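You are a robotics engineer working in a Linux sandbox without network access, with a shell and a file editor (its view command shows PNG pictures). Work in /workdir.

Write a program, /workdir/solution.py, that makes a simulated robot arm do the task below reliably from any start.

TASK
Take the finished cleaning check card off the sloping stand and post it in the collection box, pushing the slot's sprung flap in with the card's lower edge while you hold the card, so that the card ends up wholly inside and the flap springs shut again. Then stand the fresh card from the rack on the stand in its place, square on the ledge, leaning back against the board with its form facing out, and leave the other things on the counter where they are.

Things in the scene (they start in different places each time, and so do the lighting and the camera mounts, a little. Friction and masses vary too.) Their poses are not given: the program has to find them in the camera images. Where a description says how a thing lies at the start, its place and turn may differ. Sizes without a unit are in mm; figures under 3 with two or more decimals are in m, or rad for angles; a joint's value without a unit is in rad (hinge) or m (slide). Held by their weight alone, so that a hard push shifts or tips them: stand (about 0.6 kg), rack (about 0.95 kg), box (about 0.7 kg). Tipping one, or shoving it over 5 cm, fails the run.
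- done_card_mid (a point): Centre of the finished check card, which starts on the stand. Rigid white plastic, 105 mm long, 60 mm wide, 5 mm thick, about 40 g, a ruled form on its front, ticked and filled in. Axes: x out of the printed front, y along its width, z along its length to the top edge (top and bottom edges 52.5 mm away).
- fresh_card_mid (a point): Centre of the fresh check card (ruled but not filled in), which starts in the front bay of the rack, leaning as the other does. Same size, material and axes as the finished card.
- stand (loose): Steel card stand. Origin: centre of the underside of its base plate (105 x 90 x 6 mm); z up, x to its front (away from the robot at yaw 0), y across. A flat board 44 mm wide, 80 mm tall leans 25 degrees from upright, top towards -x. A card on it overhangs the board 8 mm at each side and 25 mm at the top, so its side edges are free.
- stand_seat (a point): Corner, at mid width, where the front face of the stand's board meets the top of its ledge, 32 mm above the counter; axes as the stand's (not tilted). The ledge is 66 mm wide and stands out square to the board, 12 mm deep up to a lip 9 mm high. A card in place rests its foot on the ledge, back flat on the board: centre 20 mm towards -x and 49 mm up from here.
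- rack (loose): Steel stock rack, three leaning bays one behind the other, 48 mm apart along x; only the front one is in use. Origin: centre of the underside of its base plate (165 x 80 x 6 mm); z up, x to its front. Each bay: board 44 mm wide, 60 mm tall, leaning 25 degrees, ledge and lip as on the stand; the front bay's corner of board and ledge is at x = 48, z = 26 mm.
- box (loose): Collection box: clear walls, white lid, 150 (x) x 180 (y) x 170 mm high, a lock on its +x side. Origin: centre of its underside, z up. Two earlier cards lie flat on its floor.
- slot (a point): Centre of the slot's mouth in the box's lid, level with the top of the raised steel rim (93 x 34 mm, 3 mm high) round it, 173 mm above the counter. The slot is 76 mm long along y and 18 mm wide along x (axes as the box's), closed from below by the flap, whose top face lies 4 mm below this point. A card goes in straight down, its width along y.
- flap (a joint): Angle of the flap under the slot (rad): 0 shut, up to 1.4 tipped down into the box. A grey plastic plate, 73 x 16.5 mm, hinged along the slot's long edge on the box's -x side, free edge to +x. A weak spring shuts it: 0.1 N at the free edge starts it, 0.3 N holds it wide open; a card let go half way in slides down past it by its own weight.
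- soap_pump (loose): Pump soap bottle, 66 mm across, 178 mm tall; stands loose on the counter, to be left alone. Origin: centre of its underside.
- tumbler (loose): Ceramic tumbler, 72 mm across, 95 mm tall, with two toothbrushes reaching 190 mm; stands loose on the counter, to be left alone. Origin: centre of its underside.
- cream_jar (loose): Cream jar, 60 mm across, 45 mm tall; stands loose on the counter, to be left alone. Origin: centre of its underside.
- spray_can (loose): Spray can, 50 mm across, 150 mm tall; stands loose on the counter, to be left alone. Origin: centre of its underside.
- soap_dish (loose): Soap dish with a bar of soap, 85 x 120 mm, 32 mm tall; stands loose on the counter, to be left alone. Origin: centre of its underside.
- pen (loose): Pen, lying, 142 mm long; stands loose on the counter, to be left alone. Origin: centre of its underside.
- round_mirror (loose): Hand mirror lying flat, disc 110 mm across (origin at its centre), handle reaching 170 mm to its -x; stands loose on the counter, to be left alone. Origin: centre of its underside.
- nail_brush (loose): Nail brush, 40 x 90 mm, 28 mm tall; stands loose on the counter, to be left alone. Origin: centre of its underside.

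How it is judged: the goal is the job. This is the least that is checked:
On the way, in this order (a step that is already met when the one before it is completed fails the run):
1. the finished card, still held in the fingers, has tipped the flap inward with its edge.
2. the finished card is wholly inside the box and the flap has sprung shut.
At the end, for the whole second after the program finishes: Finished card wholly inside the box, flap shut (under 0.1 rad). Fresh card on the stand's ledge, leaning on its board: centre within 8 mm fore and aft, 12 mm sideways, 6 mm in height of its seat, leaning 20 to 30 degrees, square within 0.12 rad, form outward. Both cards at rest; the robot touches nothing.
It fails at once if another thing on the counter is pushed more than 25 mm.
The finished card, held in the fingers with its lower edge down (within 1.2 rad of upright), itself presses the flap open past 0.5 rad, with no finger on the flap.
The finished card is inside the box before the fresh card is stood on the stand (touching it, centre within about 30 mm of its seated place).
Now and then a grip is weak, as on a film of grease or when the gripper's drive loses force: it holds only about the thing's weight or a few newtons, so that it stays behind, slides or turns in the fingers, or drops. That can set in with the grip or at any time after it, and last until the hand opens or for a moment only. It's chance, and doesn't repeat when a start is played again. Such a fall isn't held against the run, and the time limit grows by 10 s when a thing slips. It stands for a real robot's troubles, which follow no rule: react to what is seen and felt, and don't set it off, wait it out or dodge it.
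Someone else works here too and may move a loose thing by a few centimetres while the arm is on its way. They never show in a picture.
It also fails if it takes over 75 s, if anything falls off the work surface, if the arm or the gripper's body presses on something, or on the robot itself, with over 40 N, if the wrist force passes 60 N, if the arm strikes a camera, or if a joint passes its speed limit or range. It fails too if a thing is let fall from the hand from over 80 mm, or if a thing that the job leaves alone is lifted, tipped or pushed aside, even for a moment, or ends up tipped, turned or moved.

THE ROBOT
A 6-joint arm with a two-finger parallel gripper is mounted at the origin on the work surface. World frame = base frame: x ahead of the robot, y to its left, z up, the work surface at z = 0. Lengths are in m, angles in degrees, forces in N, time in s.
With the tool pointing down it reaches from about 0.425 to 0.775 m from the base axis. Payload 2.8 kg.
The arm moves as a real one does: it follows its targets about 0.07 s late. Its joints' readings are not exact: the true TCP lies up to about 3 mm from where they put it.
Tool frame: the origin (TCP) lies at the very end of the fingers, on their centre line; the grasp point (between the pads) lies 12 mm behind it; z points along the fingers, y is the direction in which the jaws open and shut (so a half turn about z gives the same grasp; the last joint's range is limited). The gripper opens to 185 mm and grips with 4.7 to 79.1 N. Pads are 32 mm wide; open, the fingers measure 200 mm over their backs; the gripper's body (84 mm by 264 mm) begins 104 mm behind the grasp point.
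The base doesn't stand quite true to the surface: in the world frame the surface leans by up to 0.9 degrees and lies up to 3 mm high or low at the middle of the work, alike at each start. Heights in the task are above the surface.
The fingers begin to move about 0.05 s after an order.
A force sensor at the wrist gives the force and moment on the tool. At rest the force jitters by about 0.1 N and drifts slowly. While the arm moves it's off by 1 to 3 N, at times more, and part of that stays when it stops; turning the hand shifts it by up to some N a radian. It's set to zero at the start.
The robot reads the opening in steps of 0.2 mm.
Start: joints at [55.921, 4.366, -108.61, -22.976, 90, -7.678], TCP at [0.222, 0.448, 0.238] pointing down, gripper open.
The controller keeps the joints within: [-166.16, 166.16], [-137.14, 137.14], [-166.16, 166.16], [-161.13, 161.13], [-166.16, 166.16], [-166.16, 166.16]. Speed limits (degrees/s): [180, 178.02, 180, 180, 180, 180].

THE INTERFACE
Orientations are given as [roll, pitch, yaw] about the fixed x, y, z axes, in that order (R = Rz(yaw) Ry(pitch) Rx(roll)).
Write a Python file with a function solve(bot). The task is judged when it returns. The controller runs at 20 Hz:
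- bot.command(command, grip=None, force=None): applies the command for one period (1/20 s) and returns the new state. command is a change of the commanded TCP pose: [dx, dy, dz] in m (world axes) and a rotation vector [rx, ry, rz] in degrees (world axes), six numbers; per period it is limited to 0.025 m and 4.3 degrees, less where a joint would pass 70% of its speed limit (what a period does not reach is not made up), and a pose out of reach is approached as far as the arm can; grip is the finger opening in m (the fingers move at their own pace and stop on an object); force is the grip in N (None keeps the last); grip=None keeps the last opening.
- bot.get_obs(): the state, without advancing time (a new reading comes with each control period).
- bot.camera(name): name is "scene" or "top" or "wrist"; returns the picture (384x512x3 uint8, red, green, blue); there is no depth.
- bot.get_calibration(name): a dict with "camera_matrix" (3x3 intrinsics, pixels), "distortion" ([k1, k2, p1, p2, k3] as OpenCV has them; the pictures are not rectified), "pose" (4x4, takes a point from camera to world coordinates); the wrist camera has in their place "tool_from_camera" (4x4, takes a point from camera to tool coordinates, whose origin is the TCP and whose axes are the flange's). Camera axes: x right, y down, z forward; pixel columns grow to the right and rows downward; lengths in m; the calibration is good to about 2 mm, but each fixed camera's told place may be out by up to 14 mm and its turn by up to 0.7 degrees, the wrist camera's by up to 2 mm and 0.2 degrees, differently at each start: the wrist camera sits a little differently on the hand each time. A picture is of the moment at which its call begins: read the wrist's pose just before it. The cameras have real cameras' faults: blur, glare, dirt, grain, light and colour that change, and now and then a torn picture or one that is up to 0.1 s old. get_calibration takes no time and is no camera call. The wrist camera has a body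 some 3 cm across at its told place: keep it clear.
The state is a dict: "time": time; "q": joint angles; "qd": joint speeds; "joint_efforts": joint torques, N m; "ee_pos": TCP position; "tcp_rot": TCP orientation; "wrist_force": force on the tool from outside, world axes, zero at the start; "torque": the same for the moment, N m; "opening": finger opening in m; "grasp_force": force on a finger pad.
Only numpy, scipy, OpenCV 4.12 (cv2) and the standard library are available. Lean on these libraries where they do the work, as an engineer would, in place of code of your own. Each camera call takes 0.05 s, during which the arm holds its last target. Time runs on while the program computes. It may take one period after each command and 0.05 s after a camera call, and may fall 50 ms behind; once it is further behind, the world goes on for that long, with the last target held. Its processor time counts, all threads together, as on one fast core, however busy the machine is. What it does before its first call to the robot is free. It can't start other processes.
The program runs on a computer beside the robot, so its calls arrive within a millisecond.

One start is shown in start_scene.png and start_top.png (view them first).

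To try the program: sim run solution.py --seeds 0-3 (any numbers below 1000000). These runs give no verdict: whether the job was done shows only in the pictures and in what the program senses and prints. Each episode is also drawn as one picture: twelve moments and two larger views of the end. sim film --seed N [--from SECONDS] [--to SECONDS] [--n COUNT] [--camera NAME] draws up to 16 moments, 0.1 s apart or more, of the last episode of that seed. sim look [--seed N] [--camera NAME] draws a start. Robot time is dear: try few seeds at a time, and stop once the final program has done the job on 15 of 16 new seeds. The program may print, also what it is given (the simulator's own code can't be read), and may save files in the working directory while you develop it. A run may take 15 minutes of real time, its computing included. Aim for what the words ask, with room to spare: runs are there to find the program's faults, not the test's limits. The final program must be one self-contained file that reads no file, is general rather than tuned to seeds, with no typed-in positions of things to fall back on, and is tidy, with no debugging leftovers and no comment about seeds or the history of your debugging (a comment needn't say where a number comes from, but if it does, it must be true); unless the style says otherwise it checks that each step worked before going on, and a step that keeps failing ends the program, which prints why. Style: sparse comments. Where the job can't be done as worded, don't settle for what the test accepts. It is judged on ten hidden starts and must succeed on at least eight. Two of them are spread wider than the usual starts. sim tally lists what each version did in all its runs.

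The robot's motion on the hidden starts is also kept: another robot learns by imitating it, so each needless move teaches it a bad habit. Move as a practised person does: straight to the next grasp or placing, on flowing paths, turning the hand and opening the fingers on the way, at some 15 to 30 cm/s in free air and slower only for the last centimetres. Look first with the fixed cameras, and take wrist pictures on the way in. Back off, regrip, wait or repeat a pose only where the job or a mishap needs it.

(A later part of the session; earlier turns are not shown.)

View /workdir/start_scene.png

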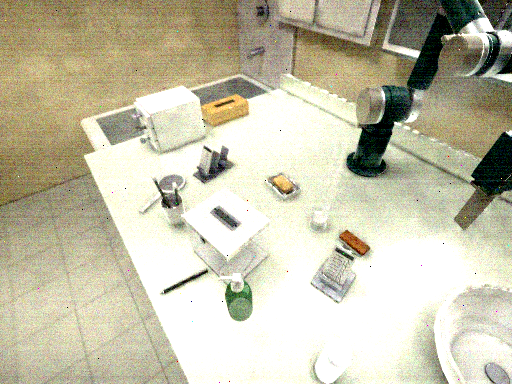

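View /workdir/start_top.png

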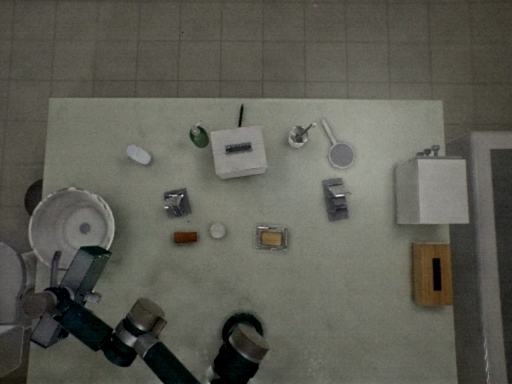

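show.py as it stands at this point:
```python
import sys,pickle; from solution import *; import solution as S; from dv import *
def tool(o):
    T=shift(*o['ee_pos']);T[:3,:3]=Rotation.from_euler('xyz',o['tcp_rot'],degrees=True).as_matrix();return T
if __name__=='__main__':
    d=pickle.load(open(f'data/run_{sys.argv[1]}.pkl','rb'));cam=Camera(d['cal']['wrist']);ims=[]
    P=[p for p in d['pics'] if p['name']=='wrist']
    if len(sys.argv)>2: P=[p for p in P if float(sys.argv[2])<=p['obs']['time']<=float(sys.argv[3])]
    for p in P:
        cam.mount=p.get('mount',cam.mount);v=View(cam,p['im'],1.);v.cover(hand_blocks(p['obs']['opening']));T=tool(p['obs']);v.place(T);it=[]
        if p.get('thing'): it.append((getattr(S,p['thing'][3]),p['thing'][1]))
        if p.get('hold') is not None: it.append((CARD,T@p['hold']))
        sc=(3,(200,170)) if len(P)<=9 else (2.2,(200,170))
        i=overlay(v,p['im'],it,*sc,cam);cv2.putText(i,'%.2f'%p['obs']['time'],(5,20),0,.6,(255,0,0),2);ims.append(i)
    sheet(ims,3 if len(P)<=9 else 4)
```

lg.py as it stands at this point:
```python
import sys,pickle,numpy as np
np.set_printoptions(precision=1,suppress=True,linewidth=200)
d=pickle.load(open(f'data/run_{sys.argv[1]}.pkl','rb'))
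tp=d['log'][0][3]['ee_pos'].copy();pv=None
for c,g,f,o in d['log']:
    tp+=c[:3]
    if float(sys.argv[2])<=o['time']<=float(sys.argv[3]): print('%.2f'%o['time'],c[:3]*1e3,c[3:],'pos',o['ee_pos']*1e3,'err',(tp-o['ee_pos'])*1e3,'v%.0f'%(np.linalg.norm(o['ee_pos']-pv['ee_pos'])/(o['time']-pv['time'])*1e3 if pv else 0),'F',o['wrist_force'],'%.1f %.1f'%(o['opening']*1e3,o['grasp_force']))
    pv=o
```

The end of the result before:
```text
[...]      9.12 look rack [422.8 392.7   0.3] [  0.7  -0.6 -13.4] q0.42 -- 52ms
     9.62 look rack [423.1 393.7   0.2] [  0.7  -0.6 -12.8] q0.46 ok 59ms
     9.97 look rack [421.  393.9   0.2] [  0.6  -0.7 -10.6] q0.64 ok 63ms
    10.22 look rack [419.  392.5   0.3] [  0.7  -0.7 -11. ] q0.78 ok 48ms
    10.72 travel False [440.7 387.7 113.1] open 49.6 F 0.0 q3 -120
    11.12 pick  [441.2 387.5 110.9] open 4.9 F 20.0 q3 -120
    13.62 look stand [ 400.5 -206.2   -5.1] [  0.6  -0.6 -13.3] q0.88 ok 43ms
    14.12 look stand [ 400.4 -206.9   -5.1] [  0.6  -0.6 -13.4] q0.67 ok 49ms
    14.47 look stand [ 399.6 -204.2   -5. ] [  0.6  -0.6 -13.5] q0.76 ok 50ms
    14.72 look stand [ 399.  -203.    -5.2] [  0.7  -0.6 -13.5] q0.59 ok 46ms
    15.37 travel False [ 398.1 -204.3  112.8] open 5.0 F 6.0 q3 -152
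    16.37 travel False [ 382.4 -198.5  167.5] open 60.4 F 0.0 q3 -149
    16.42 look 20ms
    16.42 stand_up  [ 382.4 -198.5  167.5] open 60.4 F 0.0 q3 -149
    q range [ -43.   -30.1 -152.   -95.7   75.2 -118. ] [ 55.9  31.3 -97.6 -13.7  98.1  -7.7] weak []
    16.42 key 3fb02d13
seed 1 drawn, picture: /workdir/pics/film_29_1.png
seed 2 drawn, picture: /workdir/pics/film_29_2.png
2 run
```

```bash
cd /workdir; python3 show.py 1; python3 lg.py 1 3.7 5.1;  python3 lg.py 1 6.9 8.8; python3 lg.py 1 15.3 16.6
```

View /workdir/v.png

View /workdir/pics/film_29_1.png

```text
3.72 [ 1.1  2.1 -5.4] [-0.   0.  -0.1] pos [ 397.6 -316.1  161.5] err [  1.8   6.  -11.9] v124 F [0.2 0.1 0.9] 49.6 0.0
3.77 [ 2.1  1.3 -7.4] [-0.  0. -0.] pos [ 398.5 -312.8  154.9] err [  2.9   4.  -12.6] v149 F [-0.3  1.9 -0.4] 49.6 0.0
3.87 [ 1.6  0.9 -5.8] [-0.   0.   0.1] pos [ 400.  -309.   143.3] err [ 3.   1.2 -6.9] v123 F [-0.9  1.2 -2.3] 49.6 0.0
3.92 [ 0.8  0.6 -3.3] [-0.   0.   0.1] pos [ 401.7 -309.4  141.2] err [ 2.1  2.1 -8.1] v55 F [-0.2  0.7  1.2] 49.6 0.0
3.97 [ 0.9  0.3 -3.3] [-0.  0.  0.] pos [ 403.1 -309.2  138.1] err [ 1.7  2.2 -8.3] v69 F [-0.   0.7 -0.2] 49.6 0.0
4.02 [ 1.   0.1 -3.3] [-0.  0.  0.] pos [ 404.  -308.8  134.5] err [ 1.8  2.  -8. ] v74 F [-0.3  0.9  0. ] 49.6 0.0
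4.07 [ 1.1  0.1 -3.3] [-0.  0.  0.] pos [ 404.9 -308.6  131.2] err [ 1.9  1.8 -8.1] v68 F [0.2 1.2 0.5] 49.6 0.0
4.12 [ 1.   0.  -3.1] [-0.  0.  0.] pos [ 406.  -308.6  128.1] err [ 1.9  1.8 -8. ] v67 F [0.3 0.5 0.8] 49.6 0.0
4.17 [ 0.8 -0.  -2.4] [-0.  0.  0.] pos [ 407.  -308.6  124.9] err [ 1.6  1.8 -7.2] v67 F [-0.2  0.6  0.4] 49.6 0.0
4.22 [ 0.4 -0.  -1.3] [-0.  0.  0.] pos [ 407.8 -308.4  121.8] err [ 1.2  1.6 -5.4] v64 F [0.1 0.2 0.1] 49.6 0.0
4.27 [ 0.1 -0.  -0.4] [-0.  0.  0.] pos [ 408.3 -308.   119.2] err [ 0.9  1.1 -3.2] v54 F [ 0.4  0.5 -0.1] 49.6 0.0
4.32 [0. 0. 0.] [0. 0. 0.] pos [ 408.6 -307.5  117.7] err [ 0.6  0.7 -1.7] v31 F [ 0.3  0.6 -0.2] 49.6 0.0
4.37 [0. 0. 0.] [0. 0. 0.] pos [ 408.8 -307.3  117.4] err [ 0.4  0.5 -1.4] v9 F [-0.1  0.6  0.3] 45.4 0.0
4.42 [0. 0. 0.] [0. 0. 0.] pos [ 409.1 -307.2  117.6] err [ 0.1  0.4 -1.6] v7 F [-0.1  0.6  0.6] 38.0 0.0
4.47 [0. 0. 0.] [0. 0. 0.] pos [ 409.2 -307.1  117.6] err [-0.   0.3 -1.6] v4 F [-0.3  0.7  0.3] 29.2 0.1
4.52 [0. 0. 0.] [0. 0. 0.] pos [ 409.3 -307.   117.6] err [-0.1  0.1 -1.6] v3 F [-0.1  0.6  0.4] 20.0 0.0
4.57 [0. 0. 0.] [0. 0. 0.] pos [ 409.4 -306.9  117.7] err [-0.2  0.  -1.7] v3 F [-0.2  0.6  0.3] 10.7 0.0
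4.62 [0. 0. 0.] [0. 0. 0.] pos [ 409.5 -306.8  117.7] err [-0.3 -0.  -1.7] v3 F [-0.7  0.6  1.5] 4.9 20.0
4.67 [0. 0. 0.] [0. 0. 0.] pos [ 409.6 -306.8  117.7] err [-0.4 -0.1 -1.7] v2 F [-0.9  0.5  1.7] 4.9 20.0
4.72 [-0.1  0.   0.3] [ 0.  0. -0.] pos [ 409.6 -306.8  117.7] err [-0.5 -0.1 -1.4] v1 F [-1.6  0.5  3.3] 4.9 20.0
4.77 [-0.4  0.   1. ] [-0. -0.  0.] pos [ 409.6 -306.8  117.7] err [-0.9 -0.  -0.4] v0 F [-1.6  0.7  3.2] 4.9 20.0
4.82 [-0.8  0.   2.4] [0. 0. 0.] pos [ 409.5 -306.6  117.7] err [-1.6 -0.1  2. ] v4 F [-0.1 -0.2  1.4] 4.9 20.0
4.87 [-1.4  0.1  4.1] [0. 0. 0.] pos [ 408.6 -305.4  117.8] err [-2.  -1.3  6.1] v31 F [ 1.2 -0.  -1.1] 4.9 20.0
4.92 [-1.6  0.1  5.2] [0. 0. 0.] pos [ 407.2 -303.9  119.8] err [-2.3 -2.7  9.2] v58 F [ 1.3  0.5 -1.3] 4.9 20.0
4.97 [-1.4  0.1  5.8] [0. 0. 0.] pos [ 405.3 -302.6  123.8] err [-1.8 -3.9 11.1] v91 F [ 0.5 -0.2 -0.5] 4.9 20.0
5.02 [-0.9  0.   5.9] [-0.  0.  0.] pos [ 403.3 -301.6  128.8] err [-0.7 -4.8 11.9] v111 F [-0.2  0.6 -0.1] 4.9 20.0
5.07 [-0.3  0.1  6.3] [-0.  0.  0.] pos [ 402.  -301.3  134.9] err [ 0.3 -5.1 12.2] v123 F [-0.8  0.6 -0.4] 4.9 20.0
6.92 [ 8.  10.6 -5.7] [0.  0.6 0.5] pos [626.7 -31.9 301.2] err [ 6.6  8.4 -5.2] v245 F [0.5 0.7 1.5] 4.9 20.0
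6.97 [ 3.5  4.5 -5.5] [0.  0.3 0.2] pos [631.2 -25.6 297.7] err [ 5.6  6.6 -7.3] v170 F [-0.1  1.9  0.9] 4.9 20.0
7.02 [ 2.1  2.7 -6.1] [0.  0.2 0.1] pos [635.6 -19.5 292.5] err [ 3.3  3.1 -8.1] v183 F [2.5 2.2 1.8] 4.9 20.0
7.07 [ 1.1  1.4 -7.8] [0.  0.1 0.1] pos [637.6 -15.5 285.5] err [ 2.4  0.6 -8.9] v166 F [ 1.5  2.1 -2.5] 4.9 20.0
7.17 [ 0.1 -0.1 -5.3] [0.  0.  0.2] pos [639.4 -13.7 275.5] err [ 0.7 -1.3 -4.2] v103 F [ 0.2  1.6 -2.4] 4.9 20.0
7.22 [-0.  -0.2 -3. ] [0.  0.  0.1] pos [640.1 -13.9 273.3] err [-0.  -1.3 -5. ] v47 F [ 1.1  1.4 -0.1] 4.9 20.0
7.27 [ 0.  -0.1 -3. ] [0.  0.  0.1] pos [640.2 -13.9 270.7] err [-0.1 -1.4 -5.4] v51 F [ 0.7  0.8 -0.3] 4.9 20.0
7.32 [ 0.  -0.1 -3. ] [0.  0.  0.1] pos [640.1 -13.9 267.9] err [-0.  -1.5 -5.6] v57 F [ 0.3  0.8 -0.1] 4.9 20.0
7.37 [ 0.  -0.  -3.1] [0. 0. 0.] pos [640.2 -13.9 265. ] err [-0.  -1.5 -5.7] v59 F [0.3 0.8 0.2] 4.9 20.0
7.42 [ 0.  -0.  -3.6] [0. 0. 0.] pos [640.3 -13.9 261.9] err [-0.2 -1.5 -6.2] v61 F [0.4 0.9 0.2] 4.9 20.0
7.47 [ 0.1  0.  -4.8] [0. 0. 0.] pos [640.7 -14.  258.5] err [-0.4 -1.4 -7.7] v67 F [1.  0.8 1.1] 4.9 20.0
7.52 [ 0.1  0.  -6.3] [0. 0. 0.] pos [641.1 -14.  254.4] err [-0.8 -1.3 -9.9] v84 F [0.7 1.  1.2] 4.9 20.0
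7.57 [ 0.1  0.1 -7.3] [0. 0. 0.] pos [641.4 -14.1 248.8] err [ -1.   -1.2 -11.5] v112 F [0.5 0.9 0.7] 4.9 20.0
7.62 [ 0.1  0.1 -7.5] [0. 0. 0.] pos [641.5 -14.1 241.8] err [ -0.9  -1.2 -12.1] v140 F [ 0.5  1.  -0.2] 4.9 20.0
7.67 [ 0.1  0.1 -7.5] [0. 0. 0.] pos [641.3 -14.  233.9] err [ -0.6  -1.1 -11.7] v158 F [ 0.8  0.1 -0.2] 4.9 20.0
7.72 [ 0.1  0.1 -7.5] [0. 0. 0.] pos [641.1 -14.  225.9] err [ -0.3  -1.1 -11.1] v161 F [1. 1. 0.] 4.9 20.0
7.77 [ 0.1  0.1 -7.5] [0. 0. 0.] pos [641. -14. 218.] err [ -0.2  -1.  -10.8] v157 F [0.9 0.6 0.2] 4.9 20.0
7.82 [ 0.1  0.1 -7.5] [0. 0. 0.] pos [641.1 -14.  210.4] err [ -0.1  -1.  -10.7] v153 F [0.2 1.2 0.7] 4.9 20.0
7.87 [ 0.1  0.1 -7.1] [0. 0. 0.] pos [641.1 -14.  202.9] err [ -0.1  -0.9 -10.3] v150 F [ 0.7  1.2 -0.6] 4.9 20.0
7.92 [ 0.1  0.1 -6. ] [0. 0. 0.] pos [641.1 -14.  195.6] err [ 0.  -0.8 -9. ] v147 F [ 0.4  0.7 -0.2] 4.9 20.0
7.97 [ 0.1  0.  -4.3] [0. 0. 0.] pos [640.9 -14.  188.8] err [ 0.3 -0.8 -6.5] v135 F [ 1.5  1.3 -1. ] 4.9 20.0
8.02 [ 0.   0.  -2.6] [0. 0. 0.] pos [640.5 -13.9 183.3] err [ 0.7 -0.9 -3.6] v111 F [ 0.7  1.5 -1.1] 4.9 20.0
8.07 [ 0.   0.  -1.3] [0. 0. 0.] pos [640.3 -13.9 179.7] err [ 0.9 -0.9 -1.3] v73 F [ 0.4  1.8 -1.7] 4.9 20.0
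8.12 [ 0.   0.  -0.8] [0. 0. 0.] pos [640.5 -13.9 178.1] err [ 0.7 -0.8 -0.5] v32 F [ 0.8  1.2 -1. ] 4.9 20.0
8.17 [ 0.   0.  -0.6] [0. 0. 0.] pos [641.1 -14.  177.9] err [ 0.2 -0.8 -0.9] v12 F [ 1.1  1.2 -0.6] 4.9 20.0
8.22 [ 0.   0.  -0.5] [0. 0. 0.] pos [641.6 -14.1 178.1] err [-0.4 -0.7 -1.7] v12 F [ 1.1  1.5 -0.6] 4.9 20.0
8.27 [ 0.   0.  -0.4] [0. 0. 0.] pos [642.  -14.1 178.3] err [-0.7 -0.6 -2.2] v7 F [ 0.8  1.2 -0.3] 4.9 20.0
8.32 [ 0.   0.  -0.3] [0. 0. 0.] pos [642.  -14.1 178. ] err [-0.8 -0.6 -2.2] v5 F [ 0.7  1.  -0.2] 4.9 20.0
8.37 [ 0.   0.  -0.2] [0. 0. 0.] pos [641.9 -14.1 177.6] err [-0.7 -0.6 -2. ] v9 F [0.6 1.  0. ] 4.9 20.0
8.42 [ 0.   0.  -0.1] [0. 0. 0.] pos [641.8 -14.1 177.1] err [-0.5 -0.6 -1.7] v10 F [ 0.9  1.1 -0.2] 4.9 20.0
8.47 [0. 0. 0.] [0. 0. 0.] pos [641.7 -14.1 176.7] err [-0.4 -0.7 -1.3] v8 F [ 0.9  1.1 -0.5] 4.9 20.0
8.52 [0. 0. 0.] [0. 0. 0.] pos [641.6 -14.1 176.5] err [-0.4 -0.7 -1.1] v5 F [ 0.6  1.1 -0.1] 9.0 0.1
8.57 [0. 0. 0.] [0. 0. 0.] pos [641.6 -14.1 176.4] err [-0.4 -0.7 -1. ] v1 F [0.5 1.  0. ] 16.5 0.0
8.62 [-0.   0.   0.4] [ 0. -0. -0.] pos [641.6 -14.1 176.5] err [-0.4 -0.7 -0.6] v0 F [0.6 1.  0.1] 25.2 0.0
8.67 [-0.   0.   1.2] [ 0. -0. -0.] pos [641.6 -14.1 176.5] err [-0.4 -0.6  0.6] v0 F [0.5 1.2 0.1] 34.4 0.0
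8.72 [-0.1  0.1  2.5] [ 0. -0. -0.] pos [641.6 -14.1 176.5] err [-0.5 -0.5  3.1] v1 F [1.1 1.1 0.7] 43.2 0.0
8.77 [-0.3  0.5  4.1] [ 0. -0. -0.] pos [640.1 -13.9 175.7] err [ 0.7 -0.2  8. ] v33 F [ 1.1  1.  -1.5] 47.3 0.0
15.32 [ 2.5  0.3 -5.7] [0. 0. 0.] pos [ 387.5 -307.9  161.3] err [ 5.3  1.  -9.5] v110 F [0.2 0.7 1.2] 4.9 20.0
15.37 [ 2.1  0.1 -5.3] [0. 0. 0.] pos [ 390.8 -308.   155.6] err [ 4.1  1.2 -9.2] v131 F [ 0.7 -0.   0.3] 4.9 20.0
15.42 [ 2.6 -0.  -7.7] [0. 0. 0.] pos [ 393.4 -307.7  149.8] err [  4.1   0.9 -11. ] v128 F [0.2 0.4 0.5] 4.9 20.0
15.52 [ 1.7 -0.2 -6. ] [ 0.  -0.  -0.1] pos [ 396.4 -306.9  138.8] err [ 2.9 -0.2 -5.9] v115 F [-0.6  1.4 -2.3] 4.9 20.0
15.57 [ 0.8 -0.2 -3. ] [ 0.  -0.  -0.1] pos [ 398.  -307.7  136.5] err [ 2.   0.5 -6.6] v59 F [0.  0.6 0.9] 5.0 6.0
15.62 [ 0.8 -0.2 -2.8] [ 0. -0. -0.] pos [ 399.2 -308.1  133.2] err [ 1.7  0.7 -6.1] v70 F [-0.1  0.4 -0.1] 5.0 6.0
15.67 [ 0.9 -0.1 -2.8] [ 0. -0. -0.] pos [ 399.9 -308.2  129.9] err [ 1.8  0.7 -5.7] v66 F [-0.3  0.7 -0.5] 5.0 6.0
15.72 [ 0.9 -0.1 -2.8] [ 0. -0. -0.] pos [ 400.8 -308.4  127.3] err [ 1.8  0.9 -5.9] v56 F [0.2 0.7 0. ] 5.0 6.0
15.77 [ 0.9 -0.1 -2.8] [ 0. -0. -0.] pos [ 401.9 -308.7  124.8] err [ 1.7  1.1 -6.2] v56 F [ 0.3  1.  -0.1] 5.0 2.5
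15.82 [ 0.8 -0.1 -2.6] [ 0. -0. -0.] pos [ 403.  -308.7  121.9] err [ 1.4  1.  -5.9] v61 F [ 0.2  0.5 -0. ] 5.0 1.9
15.87 [ 0.7 -0.  -2. ] [ 0. -0. -0.] pos [ 404.  -308.5  118.9] err [ 1.   0.7 -4.8] v64 F [0.5 0.1 0.6] 5.0 6.0
15.92 [ 0.5 -0.  -1.4] [ 0. -0. -0.] pos [ 404.8 -308.1  116.1] err [ 0.7  0.3 -3.4] v59 F [1.2 0.7 0.2] 5.0 6.0
15.97 [ 0.4 -0.  -1.2] [ 0. -0. -0.] pos [ 405.4 -307.8  114. ] err [ 0.5 -0.  -2.5] v44 F [0.8 0.4 0.6] 5.2 6.1
16.02 [ 0.4 -0.  -1.1] [ 0. -0. -0.] pos [ 406.  -307.6  112.6] err [ 0.3 -0.2 -2.2] v30 F [0.9 0.4 0.8] 5.2 6.1
16.07 [ 0.3 -0.  -0.8] [ 0. -0. -0.] pos [ 406.5 -307.7  111.8] err [ 0.1 -0.1 -2.3] v19 F [-2.1 -0.4  6.2] 5.0 6.1
16.12 [ 0.2 -0.  -0.6] [ 0. -0. -0.] pos [ 407.  -308.2  111.6] err [-0.3  0.3 -2.6] v14 F [-2.4  0.1  8.5] 5.2 6.1
16.17 [ 0.1 -0.  -0.3] [ 0. -0. -0.] pos [ 407.4 -308.2  111.2] err [-0.5  0.4 -2.5] v11 F [-1.7  0.6  7.3] 5.2 6.1
16.22 [0. 0. 0.] [0. 0. 0.] pos [ 407.5 -308.1  110.7] err [-0.6  0.3 -2. ] v9 F [-1.8  0.2  6.7] 5.4 6.1
16.27 [0. 0. 0.] [0. 0. 0.] pos [ 407.3 -307.9  110.2] err [-0.4  0.1 -1.5] v13 F [-0.   0.6  1.2] 9.5 0.0
16.32 [0. 0. 0.] [0. 0. 0.] pos [ 407.2 -307.7  109.9] err [-0.3 -0.2 -1.2] v8 F [0.1 0.9 0.5] 17.0 0.1
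16.37 [0. 0. 0.] [0. 0. 0.] pos [ 407.2 -307.6  109.8] err [-0.3 -0.2 -1.1] v2 F [-0.1  0.5  0.4] 25.8 0.0
16.42 [0. 0. 0.] [0. 0. 0.] pos [ 407.2 -307.5  109.8] err [-0.3 -0.3 -1.1] v1 F [0.1 0.7 0.4] 35.0 0.0
16.47 [-0.1  0.   0.4] [ 0.  0. -0.] pos [ 407.2 -307.5  109.8] err [-0.5 -0.3 -0.7] v1 F [0.  0.6 0.5] 43.6 0.0
16.52 [-0.4  0.   1. ] [-0.  0.  0.] pos [ 407.2 -307.5  109.8] err [-0.8 -0.3  0.3] v0 F [-0.1  0.5  0.4] 47.5 0.0
16.57 [-0.8  0.   2.4] [ 0.  0. -0.] pos [ 406.9 -307.1  109.6] err [-1.3 -0.6  3. ] v12 F [-0.1  0.2 -0.2] 48.8 0.0
```

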